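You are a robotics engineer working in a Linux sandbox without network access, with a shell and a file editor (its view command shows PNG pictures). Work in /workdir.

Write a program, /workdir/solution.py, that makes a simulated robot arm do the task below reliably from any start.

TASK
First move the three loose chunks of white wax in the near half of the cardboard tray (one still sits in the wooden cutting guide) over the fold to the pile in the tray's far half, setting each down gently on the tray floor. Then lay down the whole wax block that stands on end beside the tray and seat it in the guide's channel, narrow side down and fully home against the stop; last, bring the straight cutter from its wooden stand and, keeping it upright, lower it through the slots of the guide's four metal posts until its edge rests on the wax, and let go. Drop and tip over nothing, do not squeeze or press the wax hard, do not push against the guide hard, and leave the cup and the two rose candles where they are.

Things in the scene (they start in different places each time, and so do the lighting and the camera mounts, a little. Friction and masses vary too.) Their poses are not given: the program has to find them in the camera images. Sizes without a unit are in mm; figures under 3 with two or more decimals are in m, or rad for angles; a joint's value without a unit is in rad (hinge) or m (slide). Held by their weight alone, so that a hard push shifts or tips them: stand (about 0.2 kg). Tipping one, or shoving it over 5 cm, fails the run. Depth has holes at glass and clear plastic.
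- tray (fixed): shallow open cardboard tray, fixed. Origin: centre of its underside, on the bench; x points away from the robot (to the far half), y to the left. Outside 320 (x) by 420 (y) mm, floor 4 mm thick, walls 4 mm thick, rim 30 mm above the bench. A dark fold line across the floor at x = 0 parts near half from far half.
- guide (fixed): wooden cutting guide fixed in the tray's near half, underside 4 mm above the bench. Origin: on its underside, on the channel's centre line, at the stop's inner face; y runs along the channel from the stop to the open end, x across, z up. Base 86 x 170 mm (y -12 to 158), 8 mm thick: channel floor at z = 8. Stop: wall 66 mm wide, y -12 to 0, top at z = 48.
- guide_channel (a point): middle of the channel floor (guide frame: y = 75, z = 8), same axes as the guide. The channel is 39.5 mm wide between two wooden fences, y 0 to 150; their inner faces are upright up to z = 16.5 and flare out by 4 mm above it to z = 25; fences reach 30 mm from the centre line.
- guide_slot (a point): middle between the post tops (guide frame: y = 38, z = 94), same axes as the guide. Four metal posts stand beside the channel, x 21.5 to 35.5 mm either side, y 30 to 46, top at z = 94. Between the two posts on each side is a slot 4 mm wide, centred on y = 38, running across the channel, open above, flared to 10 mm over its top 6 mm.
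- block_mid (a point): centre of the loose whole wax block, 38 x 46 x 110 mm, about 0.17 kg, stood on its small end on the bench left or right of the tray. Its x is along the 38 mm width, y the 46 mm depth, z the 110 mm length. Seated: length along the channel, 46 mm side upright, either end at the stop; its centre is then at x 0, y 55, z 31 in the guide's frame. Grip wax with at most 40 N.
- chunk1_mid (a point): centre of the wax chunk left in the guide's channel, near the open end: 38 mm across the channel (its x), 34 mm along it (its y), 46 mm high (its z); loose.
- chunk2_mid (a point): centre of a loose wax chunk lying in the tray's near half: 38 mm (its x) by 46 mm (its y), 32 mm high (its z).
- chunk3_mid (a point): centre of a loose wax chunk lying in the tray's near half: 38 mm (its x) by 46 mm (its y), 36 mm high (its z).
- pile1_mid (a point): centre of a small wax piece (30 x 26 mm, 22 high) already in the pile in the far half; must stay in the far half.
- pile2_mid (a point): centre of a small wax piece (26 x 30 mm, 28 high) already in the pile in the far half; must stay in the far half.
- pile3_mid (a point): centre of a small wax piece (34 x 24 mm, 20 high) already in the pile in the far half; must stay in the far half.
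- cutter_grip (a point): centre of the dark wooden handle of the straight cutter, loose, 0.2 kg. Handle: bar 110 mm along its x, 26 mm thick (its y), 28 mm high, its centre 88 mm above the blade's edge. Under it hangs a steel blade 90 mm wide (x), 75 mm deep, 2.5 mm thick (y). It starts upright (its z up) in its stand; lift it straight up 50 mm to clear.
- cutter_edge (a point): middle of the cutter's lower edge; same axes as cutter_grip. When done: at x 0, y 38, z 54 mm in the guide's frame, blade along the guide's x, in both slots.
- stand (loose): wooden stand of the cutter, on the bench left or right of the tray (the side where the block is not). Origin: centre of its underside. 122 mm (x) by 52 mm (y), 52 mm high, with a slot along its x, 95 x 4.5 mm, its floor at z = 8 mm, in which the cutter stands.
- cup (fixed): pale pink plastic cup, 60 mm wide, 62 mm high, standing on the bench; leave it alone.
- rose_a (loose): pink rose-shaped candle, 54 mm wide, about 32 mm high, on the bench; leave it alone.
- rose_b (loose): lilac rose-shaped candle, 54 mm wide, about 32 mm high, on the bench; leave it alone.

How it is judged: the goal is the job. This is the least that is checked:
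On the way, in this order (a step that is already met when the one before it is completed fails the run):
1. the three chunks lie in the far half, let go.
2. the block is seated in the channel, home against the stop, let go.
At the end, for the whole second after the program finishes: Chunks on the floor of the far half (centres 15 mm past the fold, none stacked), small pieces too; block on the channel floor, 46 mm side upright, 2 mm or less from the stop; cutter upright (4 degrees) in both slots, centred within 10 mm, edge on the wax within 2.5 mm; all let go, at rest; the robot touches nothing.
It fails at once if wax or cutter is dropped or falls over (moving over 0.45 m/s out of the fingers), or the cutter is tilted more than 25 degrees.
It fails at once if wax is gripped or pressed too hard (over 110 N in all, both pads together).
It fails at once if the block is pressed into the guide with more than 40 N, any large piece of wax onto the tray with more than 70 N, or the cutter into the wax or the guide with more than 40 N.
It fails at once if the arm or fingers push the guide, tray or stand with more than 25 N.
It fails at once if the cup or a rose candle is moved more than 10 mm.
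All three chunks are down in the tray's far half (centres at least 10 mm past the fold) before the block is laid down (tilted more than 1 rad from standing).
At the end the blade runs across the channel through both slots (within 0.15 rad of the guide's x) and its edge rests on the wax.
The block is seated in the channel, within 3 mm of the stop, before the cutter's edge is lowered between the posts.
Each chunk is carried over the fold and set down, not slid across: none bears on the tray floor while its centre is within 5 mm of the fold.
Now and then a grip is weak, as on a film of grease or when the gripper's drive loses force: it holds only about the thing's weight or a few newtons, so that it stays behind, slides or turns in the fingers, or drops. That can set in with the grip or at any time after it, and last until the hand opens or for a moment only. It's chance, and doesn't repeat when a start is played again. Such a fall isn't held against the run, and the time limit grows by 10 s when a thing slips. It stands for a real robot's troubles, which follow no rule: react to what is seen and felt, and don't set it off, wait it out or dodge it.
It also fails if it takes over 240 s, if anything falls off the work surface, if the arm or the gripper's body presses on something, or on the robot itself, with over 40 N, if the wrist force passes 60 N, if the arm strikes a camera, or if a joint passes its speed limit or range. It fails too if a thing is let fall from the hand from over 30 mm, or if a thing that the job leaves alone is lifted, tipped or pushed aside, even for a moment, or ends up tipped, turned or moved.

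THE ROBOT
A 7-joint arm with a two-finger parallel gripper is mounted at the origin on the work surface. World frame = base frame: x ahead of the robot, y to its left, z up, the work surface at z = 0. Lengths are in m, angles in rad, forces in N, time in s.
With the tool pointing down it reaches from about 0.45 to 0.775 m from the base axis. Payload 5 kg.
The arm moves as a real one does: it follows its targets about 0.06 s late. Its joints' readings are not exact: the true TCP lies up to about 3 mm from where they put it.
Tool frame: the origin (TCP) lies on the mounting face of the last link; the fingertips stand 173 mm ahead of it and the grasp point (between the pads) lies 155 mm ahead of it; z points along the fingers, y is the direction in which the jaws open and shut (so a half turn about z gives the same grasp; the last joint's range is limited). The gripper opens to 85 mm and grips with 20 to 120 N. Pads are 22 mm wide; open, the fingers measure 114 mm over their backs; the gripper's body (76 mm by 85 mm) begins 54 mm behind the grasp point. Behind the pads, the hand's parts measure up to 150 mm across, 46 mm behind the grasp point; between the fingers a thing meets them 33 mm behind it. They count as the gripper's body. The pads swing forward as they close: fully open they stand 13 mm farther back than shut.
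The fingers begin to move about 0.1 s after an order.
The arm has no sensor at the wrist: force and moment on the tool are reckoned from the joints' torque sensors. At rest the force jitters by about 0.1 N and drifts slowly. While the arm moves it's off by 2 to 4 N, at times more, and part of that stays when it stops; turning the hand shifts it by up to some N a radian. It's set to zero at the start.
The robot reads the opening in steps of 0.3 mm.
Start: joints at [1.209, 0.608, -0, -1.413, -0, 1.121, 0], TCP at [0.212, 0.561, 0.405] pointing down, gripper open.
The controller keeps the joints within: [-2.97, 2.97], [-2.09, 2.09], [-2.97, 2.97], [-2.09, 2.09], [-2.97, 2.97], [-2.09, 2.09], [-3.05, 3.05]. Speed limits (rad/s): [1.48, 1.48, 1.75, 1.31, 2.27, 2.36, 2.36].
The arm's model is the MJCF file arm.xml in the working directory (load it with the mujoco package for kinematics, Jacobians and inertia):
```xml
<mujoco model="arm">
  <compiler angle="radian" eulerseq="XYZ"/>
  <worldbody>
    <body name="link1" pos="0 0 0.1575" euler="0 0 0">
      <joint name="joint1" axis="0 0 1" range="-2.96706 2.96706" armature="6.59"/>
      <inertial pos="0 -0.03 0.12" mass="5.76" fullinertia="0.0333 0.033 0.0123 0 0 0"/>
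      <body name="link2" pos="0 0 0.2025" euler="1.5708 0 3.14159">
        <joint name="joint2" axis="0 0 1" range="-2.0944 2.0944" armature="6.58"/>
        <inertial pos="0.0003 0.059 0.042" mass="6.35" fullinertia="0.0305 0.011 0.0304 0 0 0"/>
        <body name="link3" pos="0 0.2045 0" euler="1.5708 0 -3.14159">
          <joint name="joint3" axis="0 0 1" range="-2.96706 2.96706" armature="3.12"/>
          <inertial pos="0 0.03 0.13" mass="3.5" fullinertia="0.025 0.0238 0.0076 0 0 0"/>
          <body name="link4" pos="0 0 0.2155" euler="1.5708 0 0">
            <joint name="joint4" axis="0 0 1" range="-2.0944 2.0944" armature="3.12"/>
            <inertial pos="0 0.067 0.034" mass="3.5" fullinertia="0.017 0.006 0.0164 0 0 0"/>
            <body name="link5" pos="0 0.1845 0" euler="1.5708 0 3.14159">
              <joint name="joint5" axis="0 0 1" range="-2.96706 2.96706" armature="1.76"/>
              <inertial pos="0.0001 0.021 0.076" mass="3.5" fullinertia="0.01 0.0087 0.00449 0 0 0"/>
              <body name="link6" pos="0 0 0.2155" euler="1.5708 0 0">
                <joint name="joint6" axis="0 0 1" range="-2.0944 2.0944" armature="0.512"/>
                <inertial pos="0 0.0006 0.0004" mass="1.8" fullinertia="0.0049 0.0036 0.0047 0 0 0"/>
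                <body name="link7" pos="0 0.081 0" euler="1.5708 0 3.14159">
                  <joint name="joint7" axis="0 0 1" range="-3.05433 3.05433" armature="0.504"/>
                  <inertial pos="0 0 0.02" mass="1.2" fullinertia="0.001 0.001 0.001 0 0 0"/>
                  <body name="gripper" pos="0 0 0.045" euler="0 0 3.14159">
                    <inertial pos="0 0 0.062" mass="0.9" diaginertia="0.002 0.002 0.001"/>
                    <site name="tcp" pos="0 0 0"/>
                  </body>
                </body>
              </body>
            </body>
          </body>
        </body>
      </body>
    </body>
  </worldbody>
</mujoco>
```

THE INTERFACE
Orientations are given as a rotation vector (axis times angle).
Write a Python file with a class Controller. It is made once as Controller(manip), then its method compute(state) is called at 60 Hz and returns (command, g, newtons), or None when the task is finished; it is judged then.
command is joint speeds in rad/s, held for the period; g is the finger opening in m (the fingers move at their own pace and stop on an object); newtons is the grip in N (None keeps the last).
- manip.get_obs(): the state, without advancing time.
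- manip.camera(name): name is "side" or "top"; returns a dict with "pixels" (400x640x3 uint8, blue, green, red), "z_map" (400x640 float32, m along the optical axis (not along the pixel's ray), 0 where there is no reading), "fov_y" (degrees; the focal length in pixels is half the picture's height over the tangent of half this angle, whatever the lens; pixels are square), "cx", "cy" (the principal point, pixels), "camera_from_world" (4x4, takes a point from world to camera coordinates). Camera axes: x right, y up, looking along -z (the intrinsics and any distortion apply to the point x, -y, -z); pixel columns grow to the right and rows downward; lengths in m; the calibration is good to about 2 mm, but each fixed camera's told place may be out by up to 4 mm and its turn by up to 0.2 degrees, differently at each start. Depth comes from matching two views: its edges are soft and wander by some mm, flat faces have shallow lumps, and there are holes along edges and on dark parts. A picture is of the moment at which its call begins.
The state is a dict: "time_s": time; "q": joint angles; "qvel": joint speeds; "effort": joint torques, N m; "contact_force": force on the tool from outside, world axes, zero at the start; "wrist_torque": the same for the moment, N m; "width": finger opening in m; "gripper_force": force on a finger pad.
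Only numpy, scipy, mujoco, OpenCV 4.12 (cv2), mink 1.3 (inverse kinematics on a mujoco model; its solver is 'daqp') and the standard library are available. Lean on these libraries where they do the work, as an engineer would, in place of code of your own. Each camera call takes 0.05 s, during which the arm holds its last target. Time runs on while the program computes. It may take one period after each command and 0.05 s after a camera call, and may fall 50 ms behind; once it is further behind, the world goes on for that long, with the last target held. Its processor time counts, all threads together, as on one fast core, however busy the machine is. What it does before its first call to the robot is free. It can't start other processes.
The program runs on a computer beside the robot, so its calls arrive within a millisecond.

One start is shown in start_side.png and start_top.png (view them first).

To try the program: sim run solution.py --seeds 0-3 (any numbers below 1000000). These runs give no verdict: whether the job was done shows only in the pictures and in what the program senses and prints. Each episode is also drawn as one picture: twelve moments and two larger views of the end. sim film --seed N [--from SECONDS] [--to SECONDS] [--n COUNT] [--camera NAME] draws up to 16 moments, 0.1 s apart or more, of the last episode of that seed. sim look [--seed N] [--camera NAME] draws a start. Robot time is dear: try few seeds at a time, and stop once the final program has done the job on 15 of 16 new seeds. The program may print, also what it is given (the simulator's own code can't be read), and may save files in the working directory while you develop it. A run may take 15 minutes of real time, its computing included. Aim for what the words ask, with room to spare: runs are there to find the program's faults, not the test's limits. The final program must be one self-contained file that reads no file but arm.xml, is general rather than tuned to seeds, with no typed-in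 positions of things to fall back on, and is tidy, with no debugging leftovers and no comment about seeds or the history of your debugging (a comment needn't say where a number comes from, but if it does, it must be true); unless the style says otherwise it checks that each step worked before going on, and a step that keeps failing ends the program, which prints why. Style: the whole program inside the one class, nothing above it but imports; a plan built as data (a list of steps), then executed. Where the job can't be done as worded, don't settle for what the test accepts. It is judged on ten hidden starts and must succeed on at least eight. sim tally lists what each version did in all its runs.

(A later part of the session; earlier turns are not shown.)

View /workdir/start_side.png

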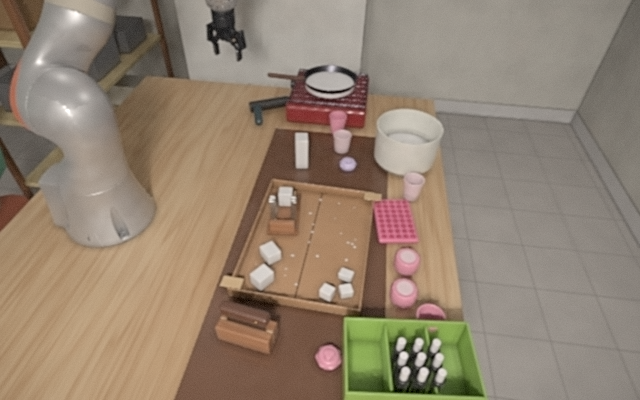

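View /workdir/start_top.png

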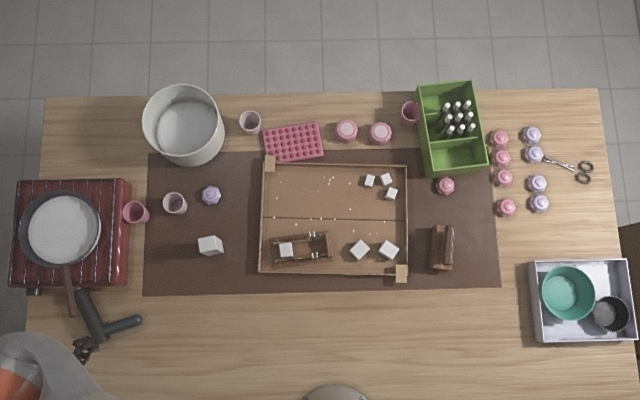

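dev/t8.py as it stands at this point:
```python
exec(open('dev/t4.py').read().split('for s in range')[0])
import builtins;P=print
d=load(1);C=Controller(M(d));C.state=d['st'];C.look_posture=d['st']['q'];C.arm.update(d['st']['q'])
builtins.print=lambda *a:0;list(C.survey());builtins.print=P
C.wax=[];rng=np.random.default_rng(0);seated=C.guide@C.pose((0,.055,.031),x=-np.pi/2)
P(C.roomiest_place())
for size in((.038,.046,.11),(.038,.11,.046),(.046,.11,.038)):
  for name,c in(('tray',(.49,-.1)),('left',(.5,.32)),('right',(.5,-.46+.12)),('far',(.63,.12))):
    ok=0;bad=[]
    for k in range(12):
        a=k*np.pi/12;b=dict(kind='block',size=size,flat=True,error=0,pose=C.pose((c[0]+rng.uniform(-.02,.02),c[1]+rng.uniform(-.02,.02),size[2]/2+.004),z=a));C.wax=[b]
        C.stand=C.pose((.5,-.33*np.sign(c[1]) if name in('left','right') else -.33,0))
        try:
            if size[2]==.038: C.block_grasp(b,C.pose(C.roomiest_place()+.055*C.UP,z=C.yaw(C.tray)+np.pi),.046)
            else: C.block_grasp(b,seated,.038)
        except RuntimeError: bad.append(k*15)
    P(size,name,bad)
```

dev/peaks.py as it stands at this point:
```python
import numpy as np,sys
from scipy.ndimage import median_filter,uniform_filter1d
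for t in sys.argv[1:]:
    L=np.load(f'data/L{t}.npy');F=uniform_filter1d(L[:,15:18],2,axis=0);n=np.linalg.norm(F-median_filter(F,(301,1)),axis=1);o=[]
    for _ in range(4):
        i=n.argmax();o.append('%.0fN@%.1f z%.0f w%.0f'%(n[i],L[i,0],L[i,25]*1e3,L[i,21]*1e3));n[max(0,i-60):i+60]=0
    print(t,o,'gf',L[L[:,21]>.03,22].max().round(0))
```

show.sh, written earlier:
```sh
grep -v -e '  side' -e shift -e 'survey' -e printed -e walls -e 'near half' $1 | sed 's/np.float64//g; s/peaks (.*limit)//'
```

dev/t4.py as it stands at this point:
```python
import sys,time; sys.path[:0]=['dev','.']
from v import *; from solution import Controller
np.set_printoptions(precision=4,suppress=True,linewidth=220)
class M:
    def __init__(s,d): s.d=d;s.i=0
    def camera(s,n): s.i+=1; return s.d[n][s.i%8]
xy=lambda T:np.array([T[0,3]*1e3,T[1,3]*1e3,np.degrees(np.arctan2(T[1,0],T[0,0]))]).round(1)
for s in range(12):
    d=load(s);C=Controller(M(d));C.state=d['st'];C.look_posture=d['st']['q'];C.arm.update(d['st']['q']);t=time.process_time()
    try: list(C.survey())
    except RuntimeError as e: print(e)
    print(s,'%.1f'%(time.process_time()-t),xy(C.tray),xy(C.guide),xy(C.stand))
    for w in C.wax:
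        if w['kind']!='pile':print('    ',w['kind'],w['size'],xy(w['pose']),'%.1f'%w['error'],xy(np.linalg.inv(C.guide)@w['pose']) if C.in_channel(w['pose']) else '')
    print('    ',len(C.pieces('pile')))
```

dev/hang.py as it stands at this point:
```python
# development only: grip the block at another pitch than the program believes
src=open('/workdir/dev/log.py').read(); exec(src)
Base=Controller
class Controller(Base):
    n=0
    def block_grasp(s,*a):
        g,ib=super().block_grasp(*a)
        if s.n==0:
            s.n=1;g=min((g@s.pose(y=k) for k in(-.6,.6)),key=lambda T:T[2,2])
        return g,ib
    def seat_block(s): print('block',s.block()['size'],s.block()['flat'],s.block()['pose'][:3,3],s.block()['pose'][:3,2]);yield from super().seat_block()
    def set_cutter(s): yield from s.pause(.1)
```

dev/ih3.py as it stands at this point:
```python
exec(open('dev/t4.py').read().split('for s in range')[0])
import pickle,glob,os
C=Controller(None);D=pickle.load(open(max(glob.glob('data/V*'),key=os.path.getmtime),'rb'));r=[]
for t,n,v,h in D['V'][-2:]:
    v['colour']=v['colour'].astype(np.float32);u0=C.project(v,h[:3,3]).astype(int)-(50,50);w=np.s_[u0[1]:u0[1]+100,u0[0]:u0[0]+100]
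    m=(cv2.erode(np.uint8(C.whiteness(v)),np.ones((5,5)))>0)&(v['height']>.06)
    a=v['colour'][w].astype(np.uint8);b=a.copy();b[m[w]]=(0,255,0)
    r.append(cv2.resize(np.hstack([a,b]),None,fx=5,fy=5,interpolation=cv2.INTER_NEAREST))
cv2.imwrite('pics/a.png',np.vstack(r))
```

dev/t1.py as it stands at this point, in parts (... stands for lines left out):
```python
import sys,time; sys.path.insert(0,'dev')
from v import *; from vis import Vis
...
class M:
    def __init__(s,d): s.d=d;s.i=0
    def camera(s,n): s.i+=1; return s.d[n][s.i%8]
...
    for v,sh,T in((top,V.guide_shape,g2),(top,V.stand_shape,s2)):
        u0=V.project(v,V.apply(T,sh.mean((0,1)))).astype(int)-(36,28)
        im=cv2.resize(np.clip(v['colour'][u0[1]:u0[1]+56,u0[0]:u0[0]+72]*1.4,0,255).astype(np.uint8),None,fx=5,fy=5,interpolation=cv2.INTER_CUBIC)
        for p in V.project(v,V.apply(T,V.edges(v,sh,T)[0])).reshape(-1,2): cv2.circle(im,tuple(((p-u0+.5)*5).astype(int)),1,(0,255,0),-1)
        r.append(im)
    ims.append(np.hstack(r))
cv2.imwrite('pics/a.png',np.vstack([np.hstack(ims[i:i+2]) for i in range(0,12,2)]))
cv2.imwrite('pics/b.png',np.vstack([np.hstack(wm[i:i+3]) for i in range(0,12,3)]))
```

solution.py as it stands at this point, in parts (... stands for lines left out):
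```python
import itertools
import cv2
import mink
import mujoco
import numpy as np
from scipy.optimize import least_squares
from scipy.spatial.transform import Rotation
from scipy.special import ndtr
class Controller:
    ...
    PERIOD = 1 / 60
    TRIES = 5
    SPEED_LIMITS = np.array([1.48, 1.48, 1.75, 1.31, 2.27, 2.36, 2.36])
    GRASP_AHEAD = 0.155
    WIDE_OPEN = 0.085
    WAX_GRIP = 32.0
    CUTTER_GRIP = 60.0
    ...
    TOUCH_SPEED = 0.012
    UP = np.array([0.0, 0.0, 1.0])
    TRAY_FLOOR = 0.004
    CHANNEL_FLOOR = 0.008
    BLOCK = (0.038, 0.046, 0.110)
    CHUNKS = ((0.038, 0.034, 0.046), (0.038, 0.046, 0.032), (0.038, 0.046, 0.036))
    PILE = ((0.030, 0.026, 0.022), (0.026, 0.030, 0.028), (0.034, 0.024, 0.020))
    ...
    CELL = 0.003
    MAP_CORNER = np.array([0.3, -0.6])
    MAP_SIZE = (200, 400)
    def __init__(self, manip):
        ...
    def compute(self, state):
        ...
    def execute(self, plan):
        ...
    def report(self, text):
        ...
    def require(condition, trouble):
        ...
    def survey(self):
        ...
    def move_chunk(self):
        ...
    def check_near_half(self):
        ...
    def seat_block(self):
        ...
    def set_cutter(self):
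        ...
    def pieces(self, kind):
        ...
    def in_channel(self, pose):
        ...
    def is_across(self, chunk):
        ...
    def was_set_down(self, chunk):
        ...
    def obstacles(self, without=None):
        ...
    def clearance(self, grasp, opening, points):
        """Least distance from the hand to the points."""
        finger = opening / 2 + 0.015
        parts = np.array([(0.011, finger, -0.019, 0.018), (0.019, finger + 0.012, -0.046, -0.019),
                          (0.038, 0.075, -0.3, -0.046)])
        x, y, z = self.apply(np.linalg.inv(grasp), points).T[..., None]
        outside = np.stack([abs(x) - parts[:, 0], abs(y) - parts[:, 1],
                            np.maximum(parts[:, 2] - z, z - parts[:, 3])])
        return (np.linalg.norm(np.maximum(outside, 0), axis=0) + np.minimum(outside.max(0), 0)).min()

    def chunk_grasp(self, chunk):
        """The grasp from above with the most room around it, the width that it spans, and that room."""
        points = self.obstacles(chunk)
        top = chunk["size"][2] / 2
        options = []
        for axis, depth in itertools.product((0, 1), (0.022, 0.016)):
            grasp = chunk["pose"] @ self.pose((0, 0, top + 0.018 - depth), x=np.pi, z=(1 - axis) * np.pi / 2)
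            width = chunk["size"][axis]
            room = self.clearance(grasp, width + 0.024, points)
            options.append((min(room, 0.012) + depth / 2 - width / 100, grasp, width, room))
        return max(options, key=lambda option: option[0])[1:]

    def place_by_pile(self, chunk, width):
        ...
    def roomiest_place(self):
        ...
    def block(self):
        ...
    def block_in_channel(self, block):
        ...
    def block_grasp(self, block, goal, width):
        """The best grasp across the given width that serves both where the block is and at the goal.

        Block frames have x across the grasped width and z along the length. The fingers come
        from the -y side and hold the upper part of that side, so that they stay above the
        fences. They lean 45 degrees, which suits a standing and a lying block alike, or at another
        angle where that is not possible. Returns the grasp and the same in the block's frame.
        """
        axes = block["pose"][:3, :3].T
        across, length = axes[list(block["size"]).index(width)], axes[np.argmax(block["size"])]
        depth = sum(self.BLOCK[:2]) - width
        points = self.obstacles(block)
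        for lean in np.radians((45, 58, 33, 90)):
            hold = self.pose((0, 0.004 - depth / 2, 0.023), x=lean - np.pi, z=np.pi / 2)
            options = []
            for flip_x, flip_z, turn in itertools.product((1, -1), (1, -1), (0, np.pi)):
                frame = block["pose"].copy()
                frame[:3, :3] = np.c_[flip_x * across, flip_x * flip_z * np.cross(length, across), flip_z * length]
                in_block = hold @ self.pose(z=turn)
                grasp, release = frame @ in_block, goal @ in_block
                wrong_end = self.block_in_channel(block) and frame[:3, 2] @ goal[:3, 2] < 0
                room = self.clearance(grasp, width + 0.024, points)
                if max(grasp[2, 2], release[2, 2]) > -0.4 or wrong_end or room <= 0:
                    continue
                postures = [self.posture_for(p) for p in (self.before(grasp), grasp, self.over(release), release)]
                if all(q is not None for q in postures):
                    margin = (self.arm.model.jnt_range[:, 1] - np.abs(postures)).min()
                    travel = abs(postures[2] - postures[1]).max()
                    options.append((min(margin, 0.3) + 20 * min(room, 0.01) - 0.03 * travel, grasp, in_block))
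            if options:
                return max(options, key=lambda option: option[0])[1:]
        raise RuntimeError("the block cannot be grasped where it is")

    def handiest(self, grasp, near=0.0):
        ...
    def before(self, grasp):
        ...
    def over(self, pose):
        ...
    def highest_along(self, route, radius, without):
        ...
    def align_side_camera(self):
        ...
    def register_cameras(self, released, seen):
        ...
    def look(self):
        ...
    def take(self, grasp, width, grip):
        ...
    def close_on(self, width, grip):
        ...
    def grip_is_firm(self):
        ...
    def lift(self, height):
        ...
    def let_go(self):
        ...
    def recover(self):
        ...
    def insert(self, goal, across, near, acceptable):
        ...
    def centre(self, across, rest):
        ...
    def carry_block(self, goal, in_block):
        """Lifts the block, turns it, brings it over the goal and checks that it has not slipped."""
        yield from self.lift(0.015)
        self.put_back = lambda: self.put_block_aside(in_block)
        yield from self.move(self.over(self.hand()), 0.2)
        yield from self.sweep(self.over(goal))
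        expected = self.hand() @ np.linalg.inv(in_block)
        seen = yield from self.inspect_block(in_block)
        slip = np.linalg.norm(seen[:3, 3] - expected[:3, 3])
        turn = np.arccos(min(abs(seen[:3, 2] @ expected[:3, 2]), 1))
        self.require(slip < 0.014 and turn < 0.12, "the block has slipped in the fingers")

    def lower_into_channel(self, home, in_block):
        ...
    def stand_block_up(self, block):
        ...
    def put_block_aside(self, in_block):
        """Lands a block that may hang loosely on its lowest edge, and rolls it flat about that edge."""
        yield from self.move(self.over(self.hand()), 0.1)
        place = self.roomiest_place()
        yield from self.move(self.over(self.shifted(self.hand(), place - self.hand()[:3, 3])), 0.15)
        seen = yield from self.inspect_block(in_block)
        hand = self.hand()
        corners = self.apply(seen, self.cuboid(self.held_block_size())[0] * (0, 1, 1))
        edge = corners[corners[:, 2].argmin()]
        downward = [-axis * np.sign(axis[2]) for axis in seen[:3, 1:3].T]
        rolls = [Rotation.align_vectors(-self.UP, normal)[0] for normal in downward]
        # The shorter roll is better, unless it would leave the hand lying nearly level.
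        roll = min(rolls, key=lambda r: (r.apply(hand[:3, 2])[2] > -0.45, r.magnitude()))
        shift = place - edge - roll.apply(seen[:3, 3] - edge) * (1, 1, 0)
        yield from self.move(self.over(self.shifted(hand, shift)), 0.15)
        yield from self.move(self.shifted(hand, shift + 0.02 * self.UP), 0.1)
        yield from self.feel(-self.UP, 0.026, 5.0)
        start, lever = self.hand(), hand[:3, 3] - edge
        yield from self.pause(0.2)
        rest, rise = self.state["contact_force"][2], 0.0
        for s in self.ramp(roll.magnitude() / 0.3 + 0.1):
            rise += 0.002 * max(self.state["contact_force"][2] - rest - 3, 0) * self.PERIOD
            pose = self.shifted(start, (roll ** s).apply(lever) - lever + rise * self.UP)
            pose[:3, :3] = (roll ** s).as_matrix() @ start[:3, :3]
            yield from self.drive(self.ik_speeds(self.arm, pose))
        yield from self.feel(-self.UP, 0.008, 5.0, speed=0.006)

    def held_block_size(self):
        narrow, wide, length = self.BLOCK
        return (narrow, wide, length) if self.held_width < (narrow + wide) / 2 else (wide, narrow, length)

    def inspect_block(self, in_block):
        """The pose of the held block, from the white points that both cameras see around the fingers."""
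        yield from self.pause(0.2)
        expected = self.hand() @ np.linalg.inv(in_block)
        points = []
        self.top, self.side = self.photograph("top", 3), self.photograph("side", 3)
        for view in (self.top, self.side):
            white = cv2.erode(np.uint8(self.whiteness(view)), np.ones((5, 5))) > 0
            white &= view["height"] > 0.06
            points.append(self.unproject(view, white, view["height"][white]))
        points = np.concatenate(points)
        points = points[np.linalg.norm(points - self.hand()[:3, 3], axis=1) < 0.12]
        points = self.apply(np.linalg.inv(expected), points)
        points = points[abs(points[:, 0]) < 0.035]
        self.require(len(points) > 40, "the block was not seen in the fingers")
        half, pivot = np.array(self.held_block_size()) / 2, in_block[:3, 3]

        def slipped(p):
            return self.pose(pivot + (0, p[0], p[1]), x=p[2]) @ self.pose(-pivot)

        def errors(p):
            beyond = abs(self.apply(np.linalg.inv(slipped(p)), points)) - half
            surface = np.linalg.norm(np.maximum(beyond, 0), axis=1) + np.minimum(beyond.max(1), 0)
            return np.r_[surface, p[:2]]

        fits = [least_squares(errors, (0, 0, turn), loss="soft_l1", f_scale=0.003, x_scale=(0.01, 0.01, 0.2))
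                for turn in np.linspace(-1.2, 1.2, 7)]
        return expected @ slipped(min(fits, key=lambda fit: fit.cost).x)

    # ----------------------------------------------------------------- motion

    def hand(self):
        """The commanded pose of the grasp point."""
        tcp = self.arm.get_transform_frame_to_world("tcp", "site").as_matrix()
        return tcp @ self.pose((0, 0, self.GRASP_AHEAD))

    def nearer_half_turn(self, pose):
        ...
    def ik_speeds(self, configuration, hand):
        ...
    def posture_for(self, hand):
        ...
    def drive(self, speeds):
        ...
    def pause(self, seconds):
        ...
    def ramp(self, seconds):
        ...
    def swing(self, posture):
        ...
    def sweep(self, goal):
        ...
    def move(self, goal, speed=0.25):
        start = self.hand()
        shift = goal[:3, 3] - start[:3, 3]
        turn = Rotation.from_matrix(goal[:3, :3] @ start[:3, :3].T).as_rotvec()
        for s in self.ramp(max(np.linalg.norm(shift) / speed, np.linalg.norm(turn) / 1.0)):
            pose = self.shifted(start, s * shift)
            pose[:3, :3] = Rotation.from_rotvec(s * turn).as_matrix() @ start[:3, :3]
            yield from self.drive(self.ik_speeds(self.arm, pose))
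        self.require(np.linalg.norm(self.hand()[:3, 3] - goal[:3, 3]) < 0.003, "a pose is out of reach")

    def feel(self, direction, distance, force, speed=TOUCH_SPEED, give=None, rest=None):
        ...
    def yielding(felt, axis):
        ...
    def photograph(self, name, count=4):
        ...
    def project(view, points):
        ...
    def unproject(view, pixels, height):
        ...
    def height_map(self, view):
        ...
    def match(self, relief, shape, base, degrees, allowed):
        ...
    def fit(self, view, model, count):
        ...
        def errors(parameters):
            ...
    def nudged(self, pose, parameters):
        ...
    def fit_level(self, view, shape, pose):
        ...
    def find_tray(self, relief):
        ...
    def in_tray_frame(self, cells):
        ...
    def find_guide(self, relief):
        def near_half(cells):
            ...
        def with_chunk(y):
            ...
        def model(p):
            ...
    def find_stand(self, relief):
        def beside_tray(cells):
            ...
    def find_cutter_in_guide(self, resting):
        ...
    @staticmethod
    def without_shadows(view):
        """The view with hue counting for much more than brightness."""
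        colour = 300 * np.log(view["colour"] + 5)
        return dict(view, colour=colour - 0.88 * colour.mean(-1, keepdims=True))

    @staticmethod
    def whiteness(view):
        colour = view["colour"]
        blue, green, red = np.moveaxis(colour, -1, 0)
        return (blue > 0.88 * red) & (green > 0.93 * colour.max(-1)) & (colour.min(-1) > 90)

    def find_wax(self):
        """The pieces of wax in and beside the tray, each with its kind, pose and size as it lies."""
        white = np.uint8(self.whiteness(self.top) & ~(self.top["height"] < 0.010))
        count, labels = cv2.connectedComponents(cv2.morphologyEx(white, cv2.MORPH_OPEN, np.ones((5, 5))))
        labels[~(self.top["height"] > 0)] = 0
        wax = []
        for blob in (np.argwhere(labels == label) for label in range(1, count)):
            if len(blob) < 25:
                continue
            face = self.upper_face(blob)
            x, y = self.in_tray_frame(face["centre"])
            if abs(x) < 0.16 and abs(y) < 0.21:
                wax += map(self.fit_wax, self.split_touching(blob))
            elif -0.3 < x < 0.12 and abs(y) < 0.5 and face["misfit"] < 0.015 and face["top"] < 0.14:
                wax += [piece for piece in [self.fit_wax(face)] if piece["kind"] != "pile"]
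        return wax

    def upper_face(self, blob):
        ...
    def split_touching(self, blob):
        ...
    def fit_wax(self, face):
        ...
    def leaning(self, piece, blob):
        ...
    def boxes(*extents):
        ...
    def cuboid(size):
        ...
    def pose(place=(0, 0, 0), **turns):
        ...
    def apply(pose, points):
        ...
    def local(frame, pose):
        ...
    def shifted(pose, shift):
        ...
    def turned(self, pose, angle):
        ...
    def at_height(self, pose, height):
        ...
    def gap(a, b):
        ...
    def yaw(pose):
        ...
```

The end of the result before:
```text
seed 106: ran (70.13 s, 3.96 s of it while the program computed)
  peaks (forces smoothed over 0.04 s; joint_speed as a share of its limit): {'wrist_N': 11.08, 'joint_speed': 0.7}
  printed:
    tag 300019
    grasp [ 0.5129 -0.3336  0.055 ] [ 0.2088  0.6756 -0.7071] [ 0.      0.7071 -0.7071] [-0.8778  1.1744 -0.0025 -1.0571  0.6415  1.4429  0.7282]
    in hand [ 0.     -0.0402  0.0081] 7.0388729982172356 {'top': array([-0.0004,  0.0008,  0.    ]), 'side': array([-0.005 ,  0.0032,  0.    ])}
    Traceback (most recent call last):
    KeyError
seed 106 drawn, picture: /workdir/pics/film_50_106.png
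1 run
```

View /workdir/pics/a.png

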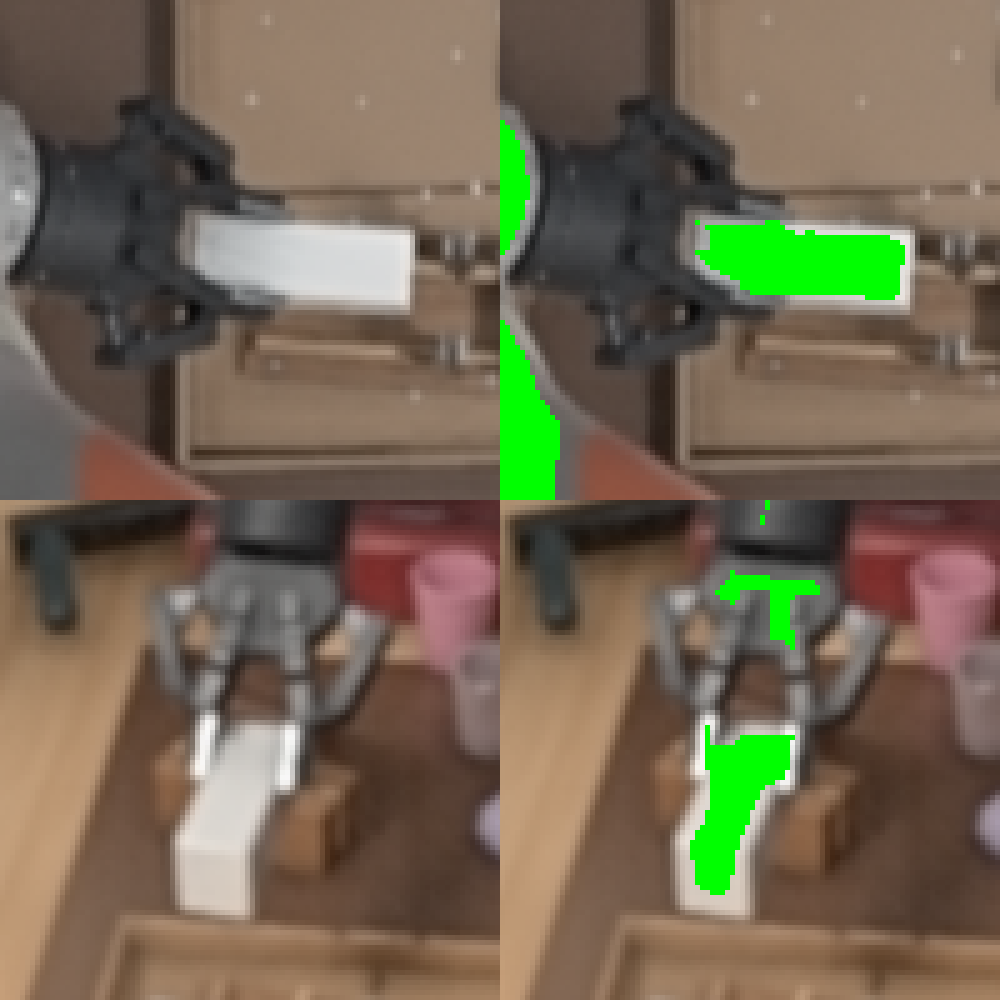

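```bash
cd /workdir; python - <<'E'
exec(open('dev/ed.py').read())
sec("    def inspect_block(","    # ----------------------------------------------------------------- motion",'''    def inspect_block(self, in_block):
        """Stands still and returns the pose of the held block as both cameras see it."""
        yield from self.pause(0.2)
        self.top, self.side = self.photograph("top", 3), self.photograph("side", 3)
        return self.find_held_block(self.hand(), in_block)

''')
rep('''    def find_wax(self):''','''    def find_held_block(self, hand, in_block):
        """Fits the block, slid and turned between the pads, to the white points ahead of the palm."""
        points, eyes = [], []
        for view in (self.top, self.side):
            white = cv2.erode(np.uint8(self.whiteness(view, 0.8)), np.ones((5, 5))) > 0
            white &= view["height"] > 0.06
            seen = self.apply(np.linalg.inv(hand), self.unproject(view, white, view["height"][white]))
            seen = seen[(np.linalg.norm(seen, axis=1) < 0.12) & (abs(seen[:, 1]) < 0.035) & (seen[:, 2] > -0.03)]
            points.append(self.apply(in_block, seen))
            eyes.append(np.tile(self.apply(in_block @ np.linalg.inv(hand), view["eye"]), (len(seen), 1)))
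        points, eyes = np.concatenate(points), np.concatenate(eyes)
        self.require(len(points) > 40, "the block was not seen in the fingers")
        half, pivot = np.array(self.held_block_size()) / 2, in_block[:3, 3]

        def slipped(p):
            return self.pose(pivot + (0, p[0], p[1]), x=p[2]) @ self.pose(-pivot)

        def errors(p):
            back = np.linalg.inv(slipped(p))
            inner, facing = self.apply(back, points), np.sign(self.apply(back, eyes))
            # The nearest point on each of the three faces that are turned to the camera.
            nearest = np.where(np.eye(3), (facing * half)[:, None], np.clip(inner, -half, half)[:, None])
            return np.r_[np.linalg.norm(nearest - inner[:, None], axis=-1).min(1), p[:2]]

        fits = [least_squares(errors, (0, 0, turn), loss="cauchy", f_scale=0.004, x_scale=(0.01, 0.01, 0.2),
                              max_nfev=25) for turn in np.linspace(-1.2, 1.2, 7)]
        return hand @ np.linalg.inv(in_block) @ slipped(min(fits, key=lambda fit: fit.cost).x)

    def find_wax(self):''')
rep("def whiteness(view):","def whiteness(view, blue_share=0.88):")
rep("(blue > 0.88 * red) & (green > 0.93 * colour.max(-1))","(blue > blue_share * red) & (green > (1 + blue_share) / 2.02 * colour.max(-1))")
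rep('''        parts = np.array([(0.011, finger, -0.019, 0.018), (0.019, finger + 0.012, -0.046, -0.019),
                          (0.038, 0.075, -0.3, -0.046)])
''','''        # Half sizes in x and y and the range in z of the pads, fingers, knuckles and body.
        parts = np.array([(0.011, finger, -0.019, 0.018), (0.019, finger + 0.012, -0.046, -0.019),
                          (0.019, 0.075, -0.054, -0.046), (0.042, 0.075, -0.3, -0.054)])
''')
rep("room = self.clearance(grasp, width + 0.024, points)\n                if max","room = min(self.clearance(pose, width + 0.024, points) for pose in (grasp, release))\n                if max")
sec("        downward = [-axis","        start, lever = self.hand()",'''        lever, points = hand[:3, 3] - edge, self.obstacles(self.block())
        options = []
        for axis in seen[:3, 1:3].T:
            roll = Rotation.align_vectors(self.UP, axis * np.sign(axis[2]))[0]
            landing = place - roll.apply(seen[:3, 3] - edge) * (1, 1, 0)
            end = self.pose(landing + roll.apply(lever))
            end[:3, :3] = roll.as_matrix() @ hand[:3, :3]
            awkward = end[2, 2] > -0.5 or self.clearance(end, self.release_opening, points) < 0.005
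            options.append(((awkward, roll.magnitude()), roll, self.shifted(hand, landing - edge)))
        _, roll, touchdown = min(options, key=lambda option: option[0])
        yield from self.move(self.over(touchdown), 0.15)
        # From this height on the block may touch, however it hangs.
        yield from self.move(self.at_height(touchdown, 0.125), 0.1)
        yield from self.feel(-self.UP, 0.125 - touchdown[2, 3] + 0.008, 5.0)
''')
rep("start, lever = self.hand(), hand[:3, 3] - edge","start = self.hand()")
save()
E
cat > dev/ih4.py <<'E'
exec(open('dev/t4.py').read().split('for s in range')[0])
import pickle,glob
C=Controller(None);C.held_width=.037
for f in sorted(glob.glob('data/V*')):
    V=pickle.load(open(f,'rb'))['V']
    for x in V:
        v=x[2];v['colour']=v['colour'].astype(np.float32);r,c=np.indices((400,640));v['rays']=np.dstack([(c-v['centre'][0])/v['focal'],(v['centre'][1]-r)/v['focal'],-np.ones(r.shape)])@v['axes'].T
    v=V[0][2];m=cv2.erode(np.uint8(C.whiteness(v)&(v['height']>.02)),np.ones((7,7)))>0;m[:205]=0;m[:,:190]=0;m[:,470:]=0;m[300:]=0;k=v['colour'][m]
    print(f,'b/r %.2f g/max %.2f min %.0f'%(np.percentile(k[:,0]/k[:,2],10),np.percentile(k[:,1]/k.max(1),10),np.percentile(k.min(1),10)),end=' ')
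    for a,b in zip(V,V[1:]):
        if a[1]=='top' and b[1]=='side' and a[3][2,2]>-.9:
            C.top,C.side,h=a[2],b[2],a[3];ib=C.pose((0,-.019,.023),x=-3*np.pi/4,z=np.pi/2)
            ib=max((ib@C.pose(z=k) for k in(0,np.pi)),key=lambda i:-(h@np.linalg.inv(i))[2,1]);e=h@np.linalg.inv(ib)
            t=time.process_time();r=C.find_held_block(h,ib);print((C.local(e,r)[1:]*1e3).round(1),'%.1f'%np.degrees(np.arccos(min(1,abs(r[:3,2]@e[:3,2])))),end=' | ')
    print('%.1fs'%(time.process_time()-t))
E
OMP_NUM_THREADS=1 python dev/ih4.py;OMP_NUM_THREADS=1 python dev/t8.py
```

```text
data/V121912.pkl b/r 1.00 g/max 1.00 min 203 [5.9 3.7] 0.0 | [3.7 1.2] 1.7 | 0.2s
data/V146936.pkl b/r 0.98 g/max 0.99 min 198 [0.4 0.1] 3.5 | 0.2s
data/V180329.pkl b/r 0.99 g/max 0.99 min 171 [3.2 3.1] 1.1 | 0.2s
data/V300019.pkl b/r 0.99 g/max 1.00 min 207 [6. 3.] 2.1 | 0.2s
data/V315246.pkl b/r 1.00 g/max 1.00 min 194 [4.9 4.8] 0.6 | 0.2s
data/V320047.pkl b/r 0.98 g/max 0.99 min 188 [4.  3.9] 0.7 | 0.2s
data/V348575.pkl b/r 1.00 g/max 0.99 min 188 [10.6 18.6] 37.8 | [11.2 17.4] 35.1 | [5.1 4.6] 3.0 | 0.2s
data/V424793.pkl b/r 0.99 g/max 0.99 min 202 [6.  2.5] 1.9 | 0.2s
data/V431065.pkl b/r 1.00 g/max 0.99 min 180 [4.9 3.6] 3.0 | 0.2s
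data/V510147.pkl b/r 1.00 g/max 1.00 min 195 [5.9 3.7] 1.7 | 0.2s
data/V578992.pkl b/r 1.00 g/max 1.00 min 206 [4.5 6.2] 3.2 | 0.2s
data/V586276.pkl b/r 1.01 g/max 0.99 min 187 [8.2 2.6] 1.5 | 0.2s
data/V618665.pkl b/r 0.98 g/max 0.99 min 166 [10.5 19.2] 26.6 | [10.4 20.9] 26.6 | [12.6 17. ] 88.2 | [7.5 8.1] 2.0 | 0.2s
data/V659646.pkl b/r 0.99 g/max 0.99 min 182 [3.6 3.6] 0.2 | 0.2s
data/V683258.pkl b/r 0.99 g/max 1.00 min 180 [11.6 17. ] 33.6 | [ 9.6 18.9] 35.2 | [ 6.5 -1.6] 0.5 | 0.2s
data/V714525.pkl b/r 1.00 g/max 1.00 min 193 [4.9 1.3] 0.4 | 0.2s
data/V752489.pkl b/r 0.98 g/max 0.99 min 191 [3.1 4. ] 0.6 | 0.2s
data/V912520.pkl b/r 1.00 g/max 1.00 min 192 [4.1 2.1] 3.0 | 0.2s
data/V946461.pkl b/r 0.99 g/max 0.99 min 173 [3.7 7.7] 1.3 | 0.2s
[ 0.5188 -0.083   0.004 ]
(0.038, 0.046, 0.11) tray []
(0.038, 0.046, 0.11) left []
(0.038, 0.046, 0.11) right []
(0.038, 0.046, 0.11) far []
(0.038, 0.11, 0.046) tray []
(0.038, 0.11, 0.046) left []
(0.038, 0.11, 0.046) right []
(0.038, 0.11, 0.046) far []
(0.046, 0.11, 0.038) tray []
(0.046, 0.11, 0.038) left []
(0.046, 0.11, 0.038) right []
(0.046, 0.11, 0.038) far [135]
```

```bash
cd /workdir; sed -i 's/slip < 0.014 and/slip < 0.016 and/' solution.py; sed -i 's/for k in(-.6,.6)/for k in(-.25,.25)/' dev/hang.py
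sim run dev/hang.py --seeds 106 > dev/r3.txt; sh dev/show.sh dev/r3.txt; python dev/peaks.py 300019; sim run solution.py --seeds 200-207 > dev/f1.txt; grep -v -e ': done' -e printed -e drawn dev/f1.txt | sed 's/peaks (.*limit)//'
```

```text
seed 106: ran (124.57 s, 5.03 s of it while the program computed)
  : {'wrist_N': 19.35, 'joint_speed': 0.7}
    tag 300019
      20.5 s  move the first chunk: done
      38.9 s  move the second chunk: done
      56.3 s  move the third chunk: done
    block (0.046, 0.038, 0.11) True [ 0.5127 -0.3336  0.055 ] [0. 0. 1.]
      68.4 s  seat the block: the block has slipped in the fingers
    block (0.046, 0.038, 0.11) True [ 0.5144 -0.1467  0.059 ] [0. 0. 1.]
     122.6 s  the block is on the stop by touch, -2.5 mm by eye
     122.6 s  seat the block: done
     123.3 s  set the cutter: done
     123.3 s  job finished
seed 106 drawn, picture: /workdir/pics/film_51_106.png
1 run
300019 ['18N@119.5 z59 w37', '14N@9.6 z34 w37', '11N@44.8 z60 w37', '11N@27.5 z34 w37'] gf 36.0
seed 200: ran (111.07 s, 5.0 s of it while the program computed)
  : {'wrist_N': 17.42, 'joint_speed': 0.71}
       9.5 s  the grip is weak; gripping again
      88.6 s  the block is on the stop by touch, -0.4 mm by eye
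     109.0 s  the cutter came to rest -0.1 mm from the wax's expected height, +3.0 mm off centre by eye
     109.0 s  job finished
seed 201: ran (114.69 s, 4.56 s of it while the program computed)
  : {'wrist_N': 15.13, 'joint_speed': 0.7}
      87.2 s  the block is on the stop by touch, -0.6 mm by eye
     112.8 s  the cutter came to rest -0.1 mm from the wax's expected height, -3.4 mm off centre by eye
     112.8 s  job finished
seed 202: ran (114.02 s, 4.97 s of it while the program computed)
  : {'wrist_N': 15.07, 'joint_speed': 0.71}
       9.5 s  the grip is weak; gripping again
      45.4 s  the grip is weak; gripping again
      91.8 s  the block is on the stop by touch, -0.1 mm by eye
     112.0 s  the cutter came to rest +2.4 mm from the wax's expected height, +2.2 mm off centre by eye
     112.0 s  job finished
seed 203: ran (113.18 s, 5.07 s of it while the program computed)
  : {'wrist_N': 14.13, 'joint_speed': 0.7}
      85.8 s  the block is on the stop by touch, +0.8 mm by eye
     111.2 s  the cutter came to rest +0.1 mm from the wax's expected height, -4.6 mm off centre by eye
     111.2 s  job finished
seed 204: ran (115.38 s, 5.47 s of it while the program computed)
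  : {'wrist_N': 13.53, 'joint_speed': 0.7}
      87.6 s  the block is on the stop by touch, +0.1 mm by eye
     113.3 s  the cutter came to rest -0.1 mm from the wax's expected height, -4.0 mm off centre by eye
     113.3 s  job finished
seed 205: ran (113.23 s, 4.78 s of it while the program computed)
  : {'wrist_N': 13.08, 'joint_speed': 0.7}
      86.0 s  the block is on the stop by touch, +0.7 mm by eye
     111.3 s  the cutter came to rest +0.2 mm from the wax's expected height, -4.2 mm off centre by eye
     111.3 s  job finished
seed 206: ran (112.32 s, 5.02 s of it while the program computed)
  : {'wrist_N': 17.37, 'joint_speed': 0.7}
      85.8 s  the block is on the stop by touch, -0.4 mm by eye
     110.3 s  the cutter came to rest -0.1 mm from the wax's expected height, -5.0 mm off centre by eye
     110.3 s  job finished
seed 207: ran (116.62 s, 5.33 s of it while the program computed)
  : {'wrist_N': 13.11, 'joint_speed': 0.7}
      25.8 s  the grip is weak; gripping again
      89.2 s  the block is on the stop by touch, -0.1 mm by eye
     114.6 s  the cutter came to rest -0.1 mm from the wax's expected height, -5.5 mm off centre by eye
     114.6 s  job finished
8 run
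```

```bash
cd /workdir; sim run solution.py --seeds 208-215 > dev/f2.txt; grep -v -e ': done' -e printed -e drawn dev/f2.txt | sed 's/peaks (.*limit)//'; python - <<'E'
import cv2,numpy as np,glob
T=[];S=[]
for s in range(200,216):
    im=cv2.imread(sorted(glob.glob(f'pics/film_*_{s}.png'))[-1]);t=cv2.resize(im[820:1000,130:510],None,fx=1.2,fy=1.2,interpolation=cv2.INTER_CUBIC);cv2.putText(t,str(s),(3,15),0,.5,(0,255,255));T.append(t)
    S.append(cv2.resize(im[810:1090,760:1040],None,fx=1.4,fy=1.4,interpolation=cv2.INTER_CUBIC))
cv2.imwrite('pics/a.png',np.vstack([np.hstack(T[i:i+4]) for i in range(0,16,4)]));cv2.imwrite('pics/b.png',np.vstack([np.hstack(S[i:i+4]) for i in range(0,16,4)]))
E
```

View /workdir/pics/a.png

View /workdir/pics/b.png

```text
seed 208: ran (117.14 s, 4.67 s of it while the program computed)
  : {'wrist_N': 15.21, 'joint_speed': 0.71}
      92.0 s  the block is on the stop by touch, -0.1 mm by eye
     115.2 s  the cutter came to rest +0.4 mm from the wax's expected height, -3.8 mm off centre by eye
     115.2 s  job finished
seed 209: ran (115.05 s, 5.35 s of it while the program computed)
  : {'wrist_N': 15.62, 'joint_speed': 0.7}
      62.6 s  the grip is weak; gripping again
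      91.6 s  the block is on the stop by touch, +0.1 mm by eye
     113.0 s  the cutter came to rest +4.8 mm from the wax's expected height, -0.2 mm off centre by eye
     113.0 s  job finished
seed 210: ran (114.95 s, 5.12 s of it while the program computed)
  : {'wrist_N': 13.02, 'joint_speed': 0.71}
      27.6 s  the grip is weak; gripping again
      29.2 s  the grip is weak; gripping again
      92.4 s  the block is on the stop by touch, +0.5 mm by eye
     113.0 s  the cutter came to rest -0.2 mm from the wax's expected height, +1.2 mm off centre by eye
     113.0 s  job finished
seed 211: ran (116.61 s, 4.78 s of it while the program computed)
  : {'wrist_N': 14.77, 'joint_speed': 0.7}
      90.3 s  the block is on the stop by touch, +1.3 mm by eye
     114.6 s  the cutter came to rest -0.1 mm from the wax's expected height, -2.0 mm off centre by eye
     114.6 s  job finished
seed 212: ran (134.5 s, 6.12 s of it while the program computed)
  : {'wrist_N': 17.53, 'joint_speed': 0.7}
      26.8 s  the grip is weak; gripping again
      92.6 s  seat the block: the block is not home against the stop
     108.6 s  the block is on the stop by touch, -0.9 mm by eye
     132.6 s  the cutter came to rest -2.0 mm from the wax's expected height, -0.9 mm off centre by eye
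     132.6 s  job finished
seed 213: ran (116.52 s, 5.17 s of it while the program computed)
  : {'wrist_N': 13.22, 'joint_speed': 0.7}
      89.4 s  the block is on the stop by touch, +1.4 mm by eye
     114.5 s  the cutter came to rest +0.2 mm from the wax's expected height, -5.4 mm off centre by eye
     114.5 s  job finished
seed 214: ran (116.25 s, 5.55 s of it while the program computed)
  : {'wrist_N': 15.03, 'joint_speed': 0.7}
      89.3 s  the block is on the stop by touch, +0.8 mm by eye
     114.3 s  the cutter came to rest -0.1 mm from the wax's expected height, -4.5 mm off centre by eye
     114.3 s  job finished
seed 215: ran (117.57 s, 5.44 s of it while the program computed)
  : {'wrist_N': 19.29, 'joint_speed': 0.71}
      92.3 s  the block is on the stop by touch, -1.4 mm by eye
     115.6 s  the cutter came to rest -0.1 mm from the wax's expected height, +2.6 mm off centre by eye
     115.6 s  job finished
8 run
```

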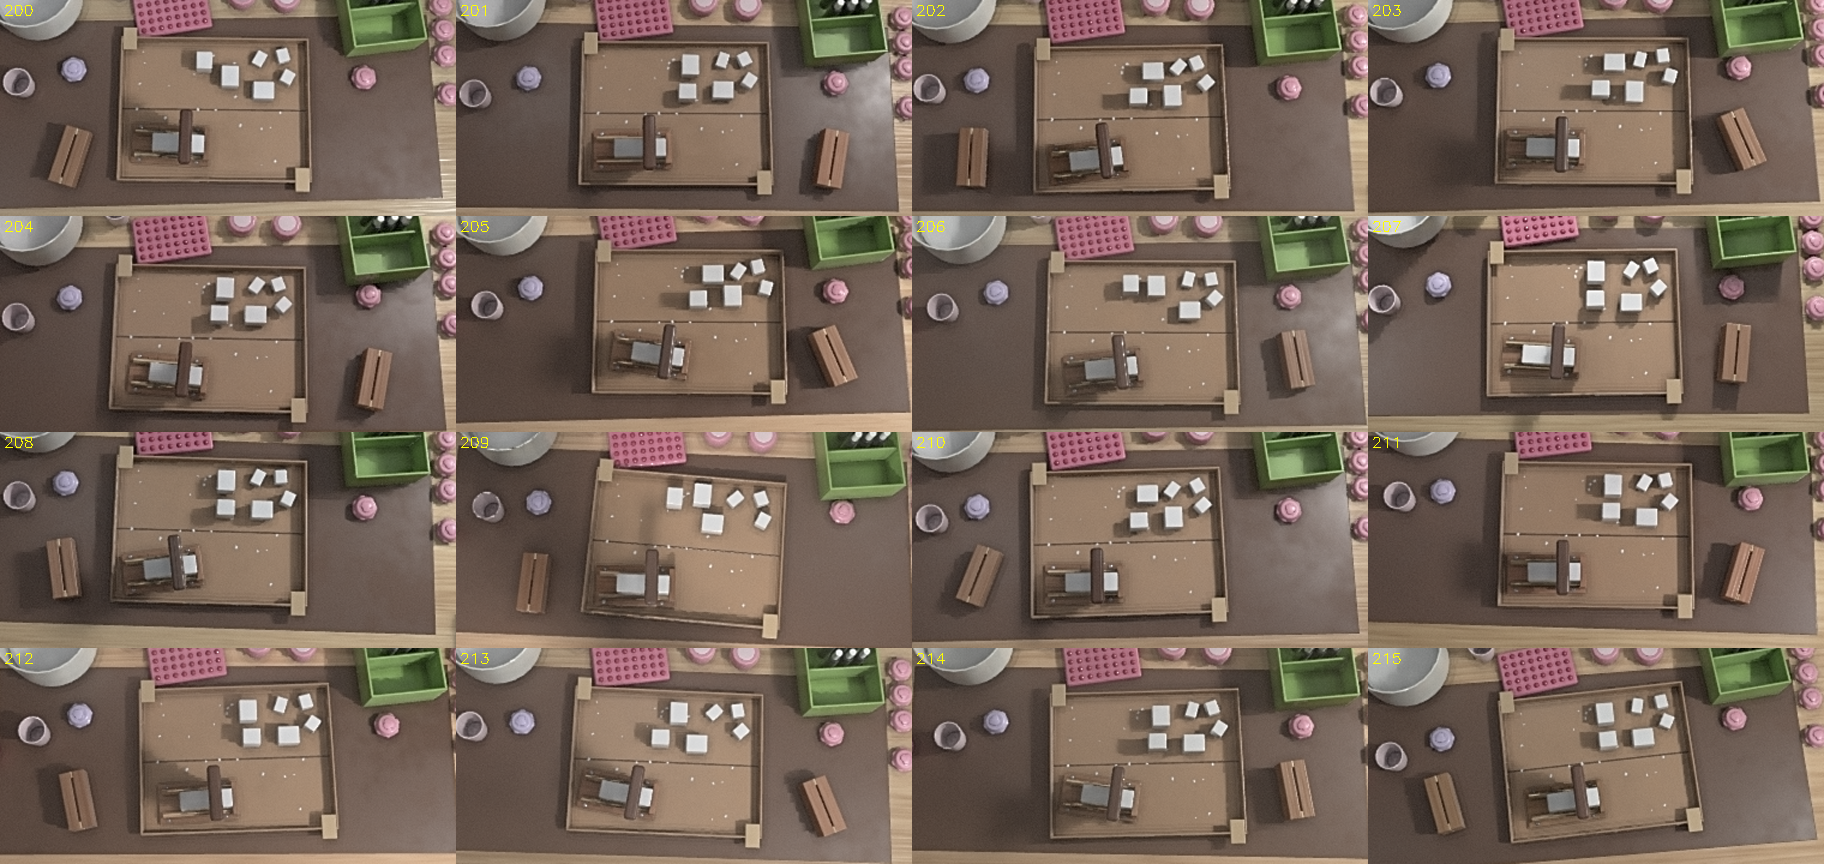

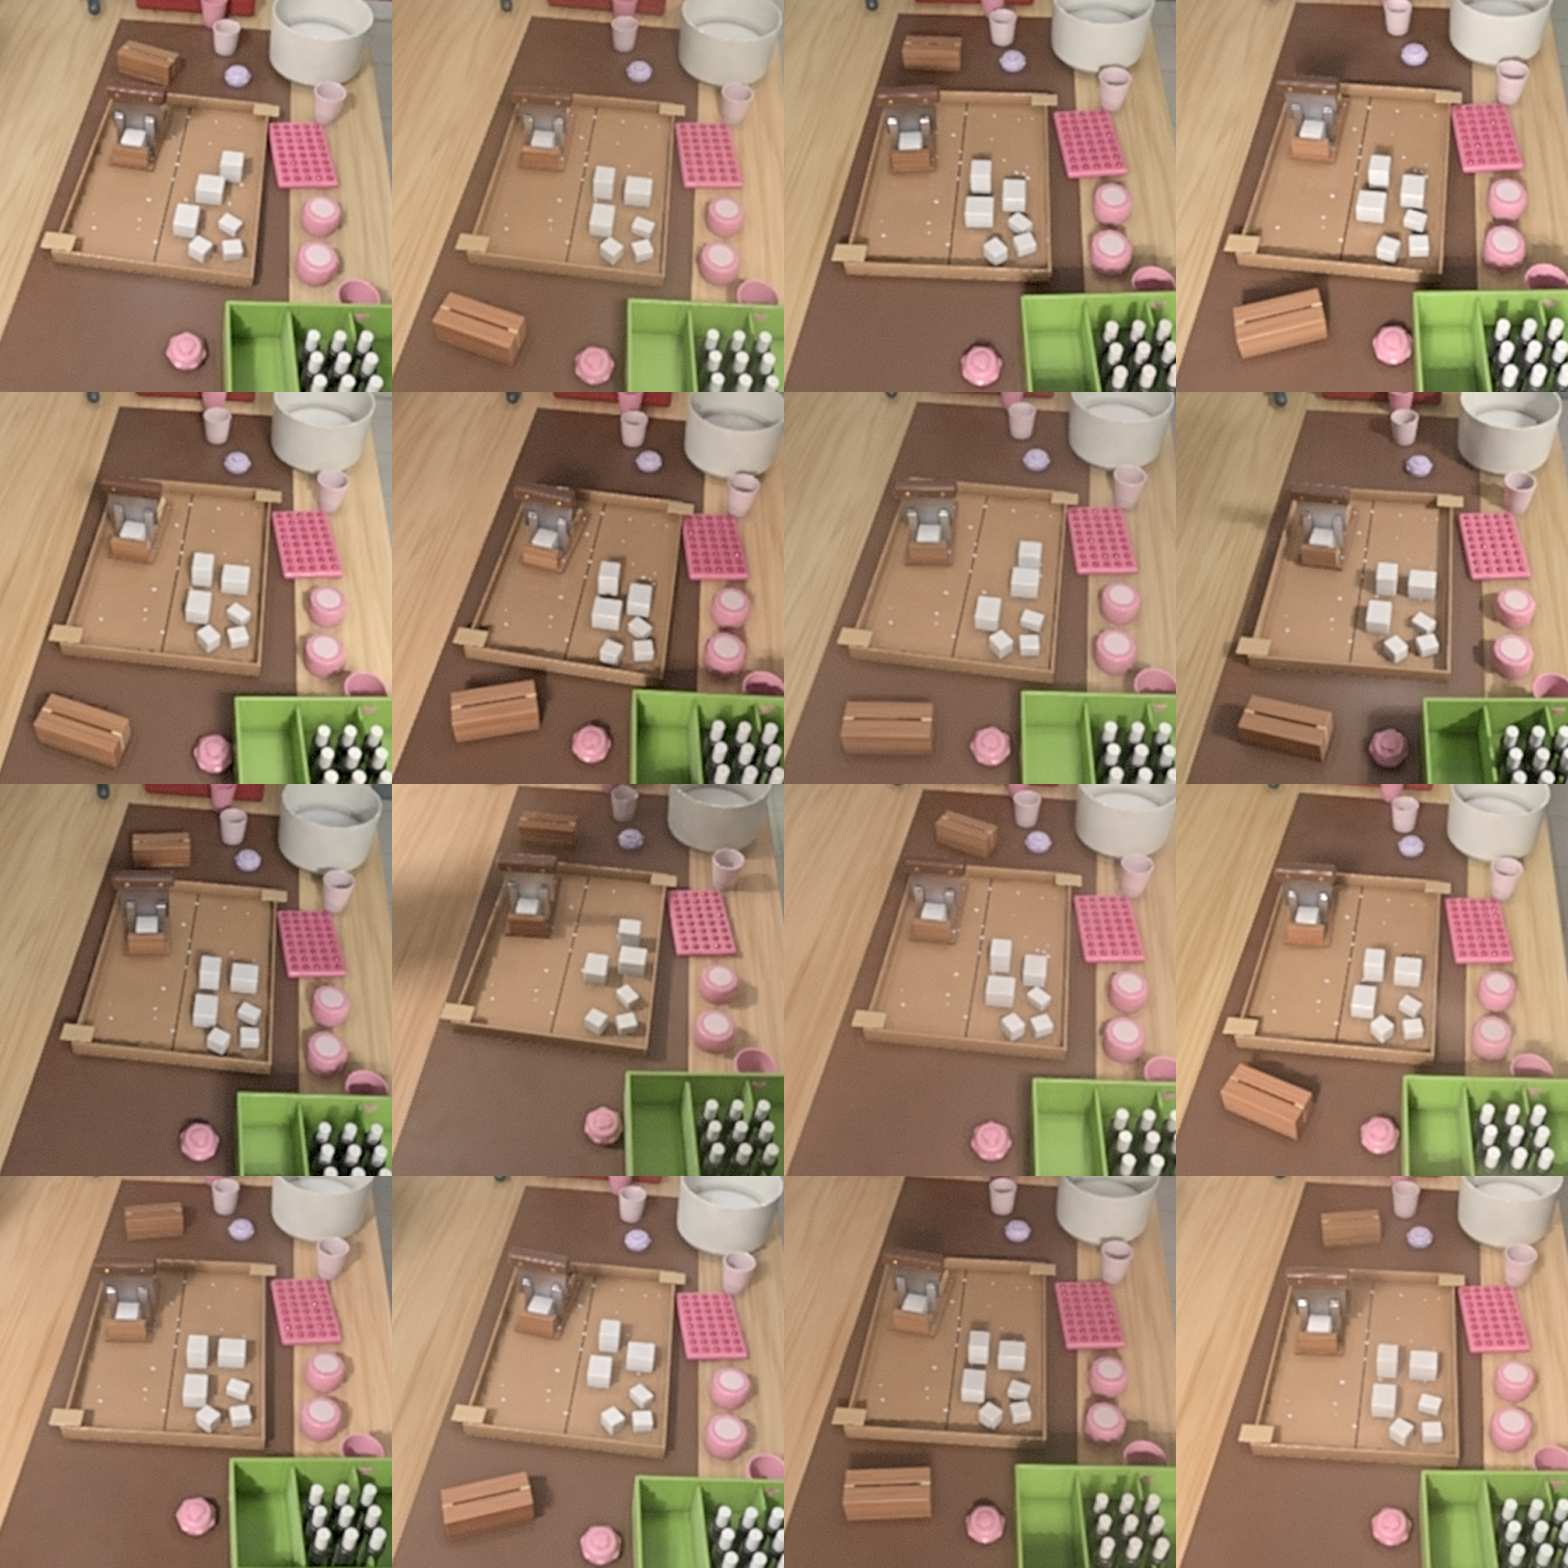

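```bash
cd /workdir; grep -n -i -e "print(" -e seed -e "open(" solution.py; wc -l solution.py; python - <<'E'
import ast,re
s=open('solution.py').read();t=ast.parse(s);print([type(n).__name__ for n in t.body])
print([f.name for f in t.body[-1].body if isinstance(f,ast.FunctionDef) and not re.search(r'self\.'+f.name+r'\b',s)])
E
sim tally; rm -rf data __pycache__
```

```text
121:        print(f"{self.state['time_s']:6.1f} s  {text}")
1067 solution.py
['Import', 'Import', 'Import', 'Import', 'Import', 'ImportFrom', 'ImportFrom', 'ImportFrom', 'ClassDef']
['__init__', 'compute']
versions 1-4: 29 runs
version 5, dev/hang.py: 1 runs, on seeds 7; peak wrist force 31 N, highest fall 108 mm, largest shift of a thing to be left alone 0 mm
version 6, dev/flat.py: 1 runs, on seeds 8; peak wrist force 19 N, highest fall 0 mm, largest shift of a thing to be left alone 0 mm
version 7, dev/drop.py: 4 runs, on seeds 14-17; peak wrist force 20 N, highest fall 101 mm, largest shift of a thing to be left alone 0 mm
version 8, dev/hang.py: 1 runs, on seeds 7; peak wrist force 16 N, highest fall 0 mm, largest shift of a thing to be left alone 0 mm
version 9, dev/hang.py: 1 runs, on seeds 7; peak wrist force 9 N, highest fall 78 mm, largest shift of a thing to be left alone 0 mm
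version 10, dev/flat.py: 1 runs, on seeds 1; peak wrist force 19 N, highest fall 0 mm, largest shift of a thing to be left alone 0 mm
version 11, dev/hang.py: 2 runs, on seeds 4,7; peak wrist force 17 N, highest fall 0 mm, largest shift of a thing to be left alone 0 mm
version 12, dev/flat.py: 1 runs, on seeds 1; peak wrist force 32 N, highest fall 1 mm, largest shift of a thing to be left alone 0 mm
version 13, solution.py: 8 runs, on seeds 100-107; peak wrist force 63 N, highest fall 0 mm, largest shift of a thing to be left alone 0 mm
version 14, dev/dbg.py: 1 runs, on seeds 106; peak wrist force 11 N, highest fall 0 mm, largest shift of a thing to be left alone 0 mm
version 15, dev/hang.py: 1 runs, on seeds 106; peak wrist force 19 N, highest fall 2 mm, largest shift of a thing to be left alone 0 mm
version 16, solution.py as it stands: 16 runs, on seeds 200-215; peak wrist force 19 N, highest fall 1 mm, largest shift of a thing to be left alone 0 mm
```

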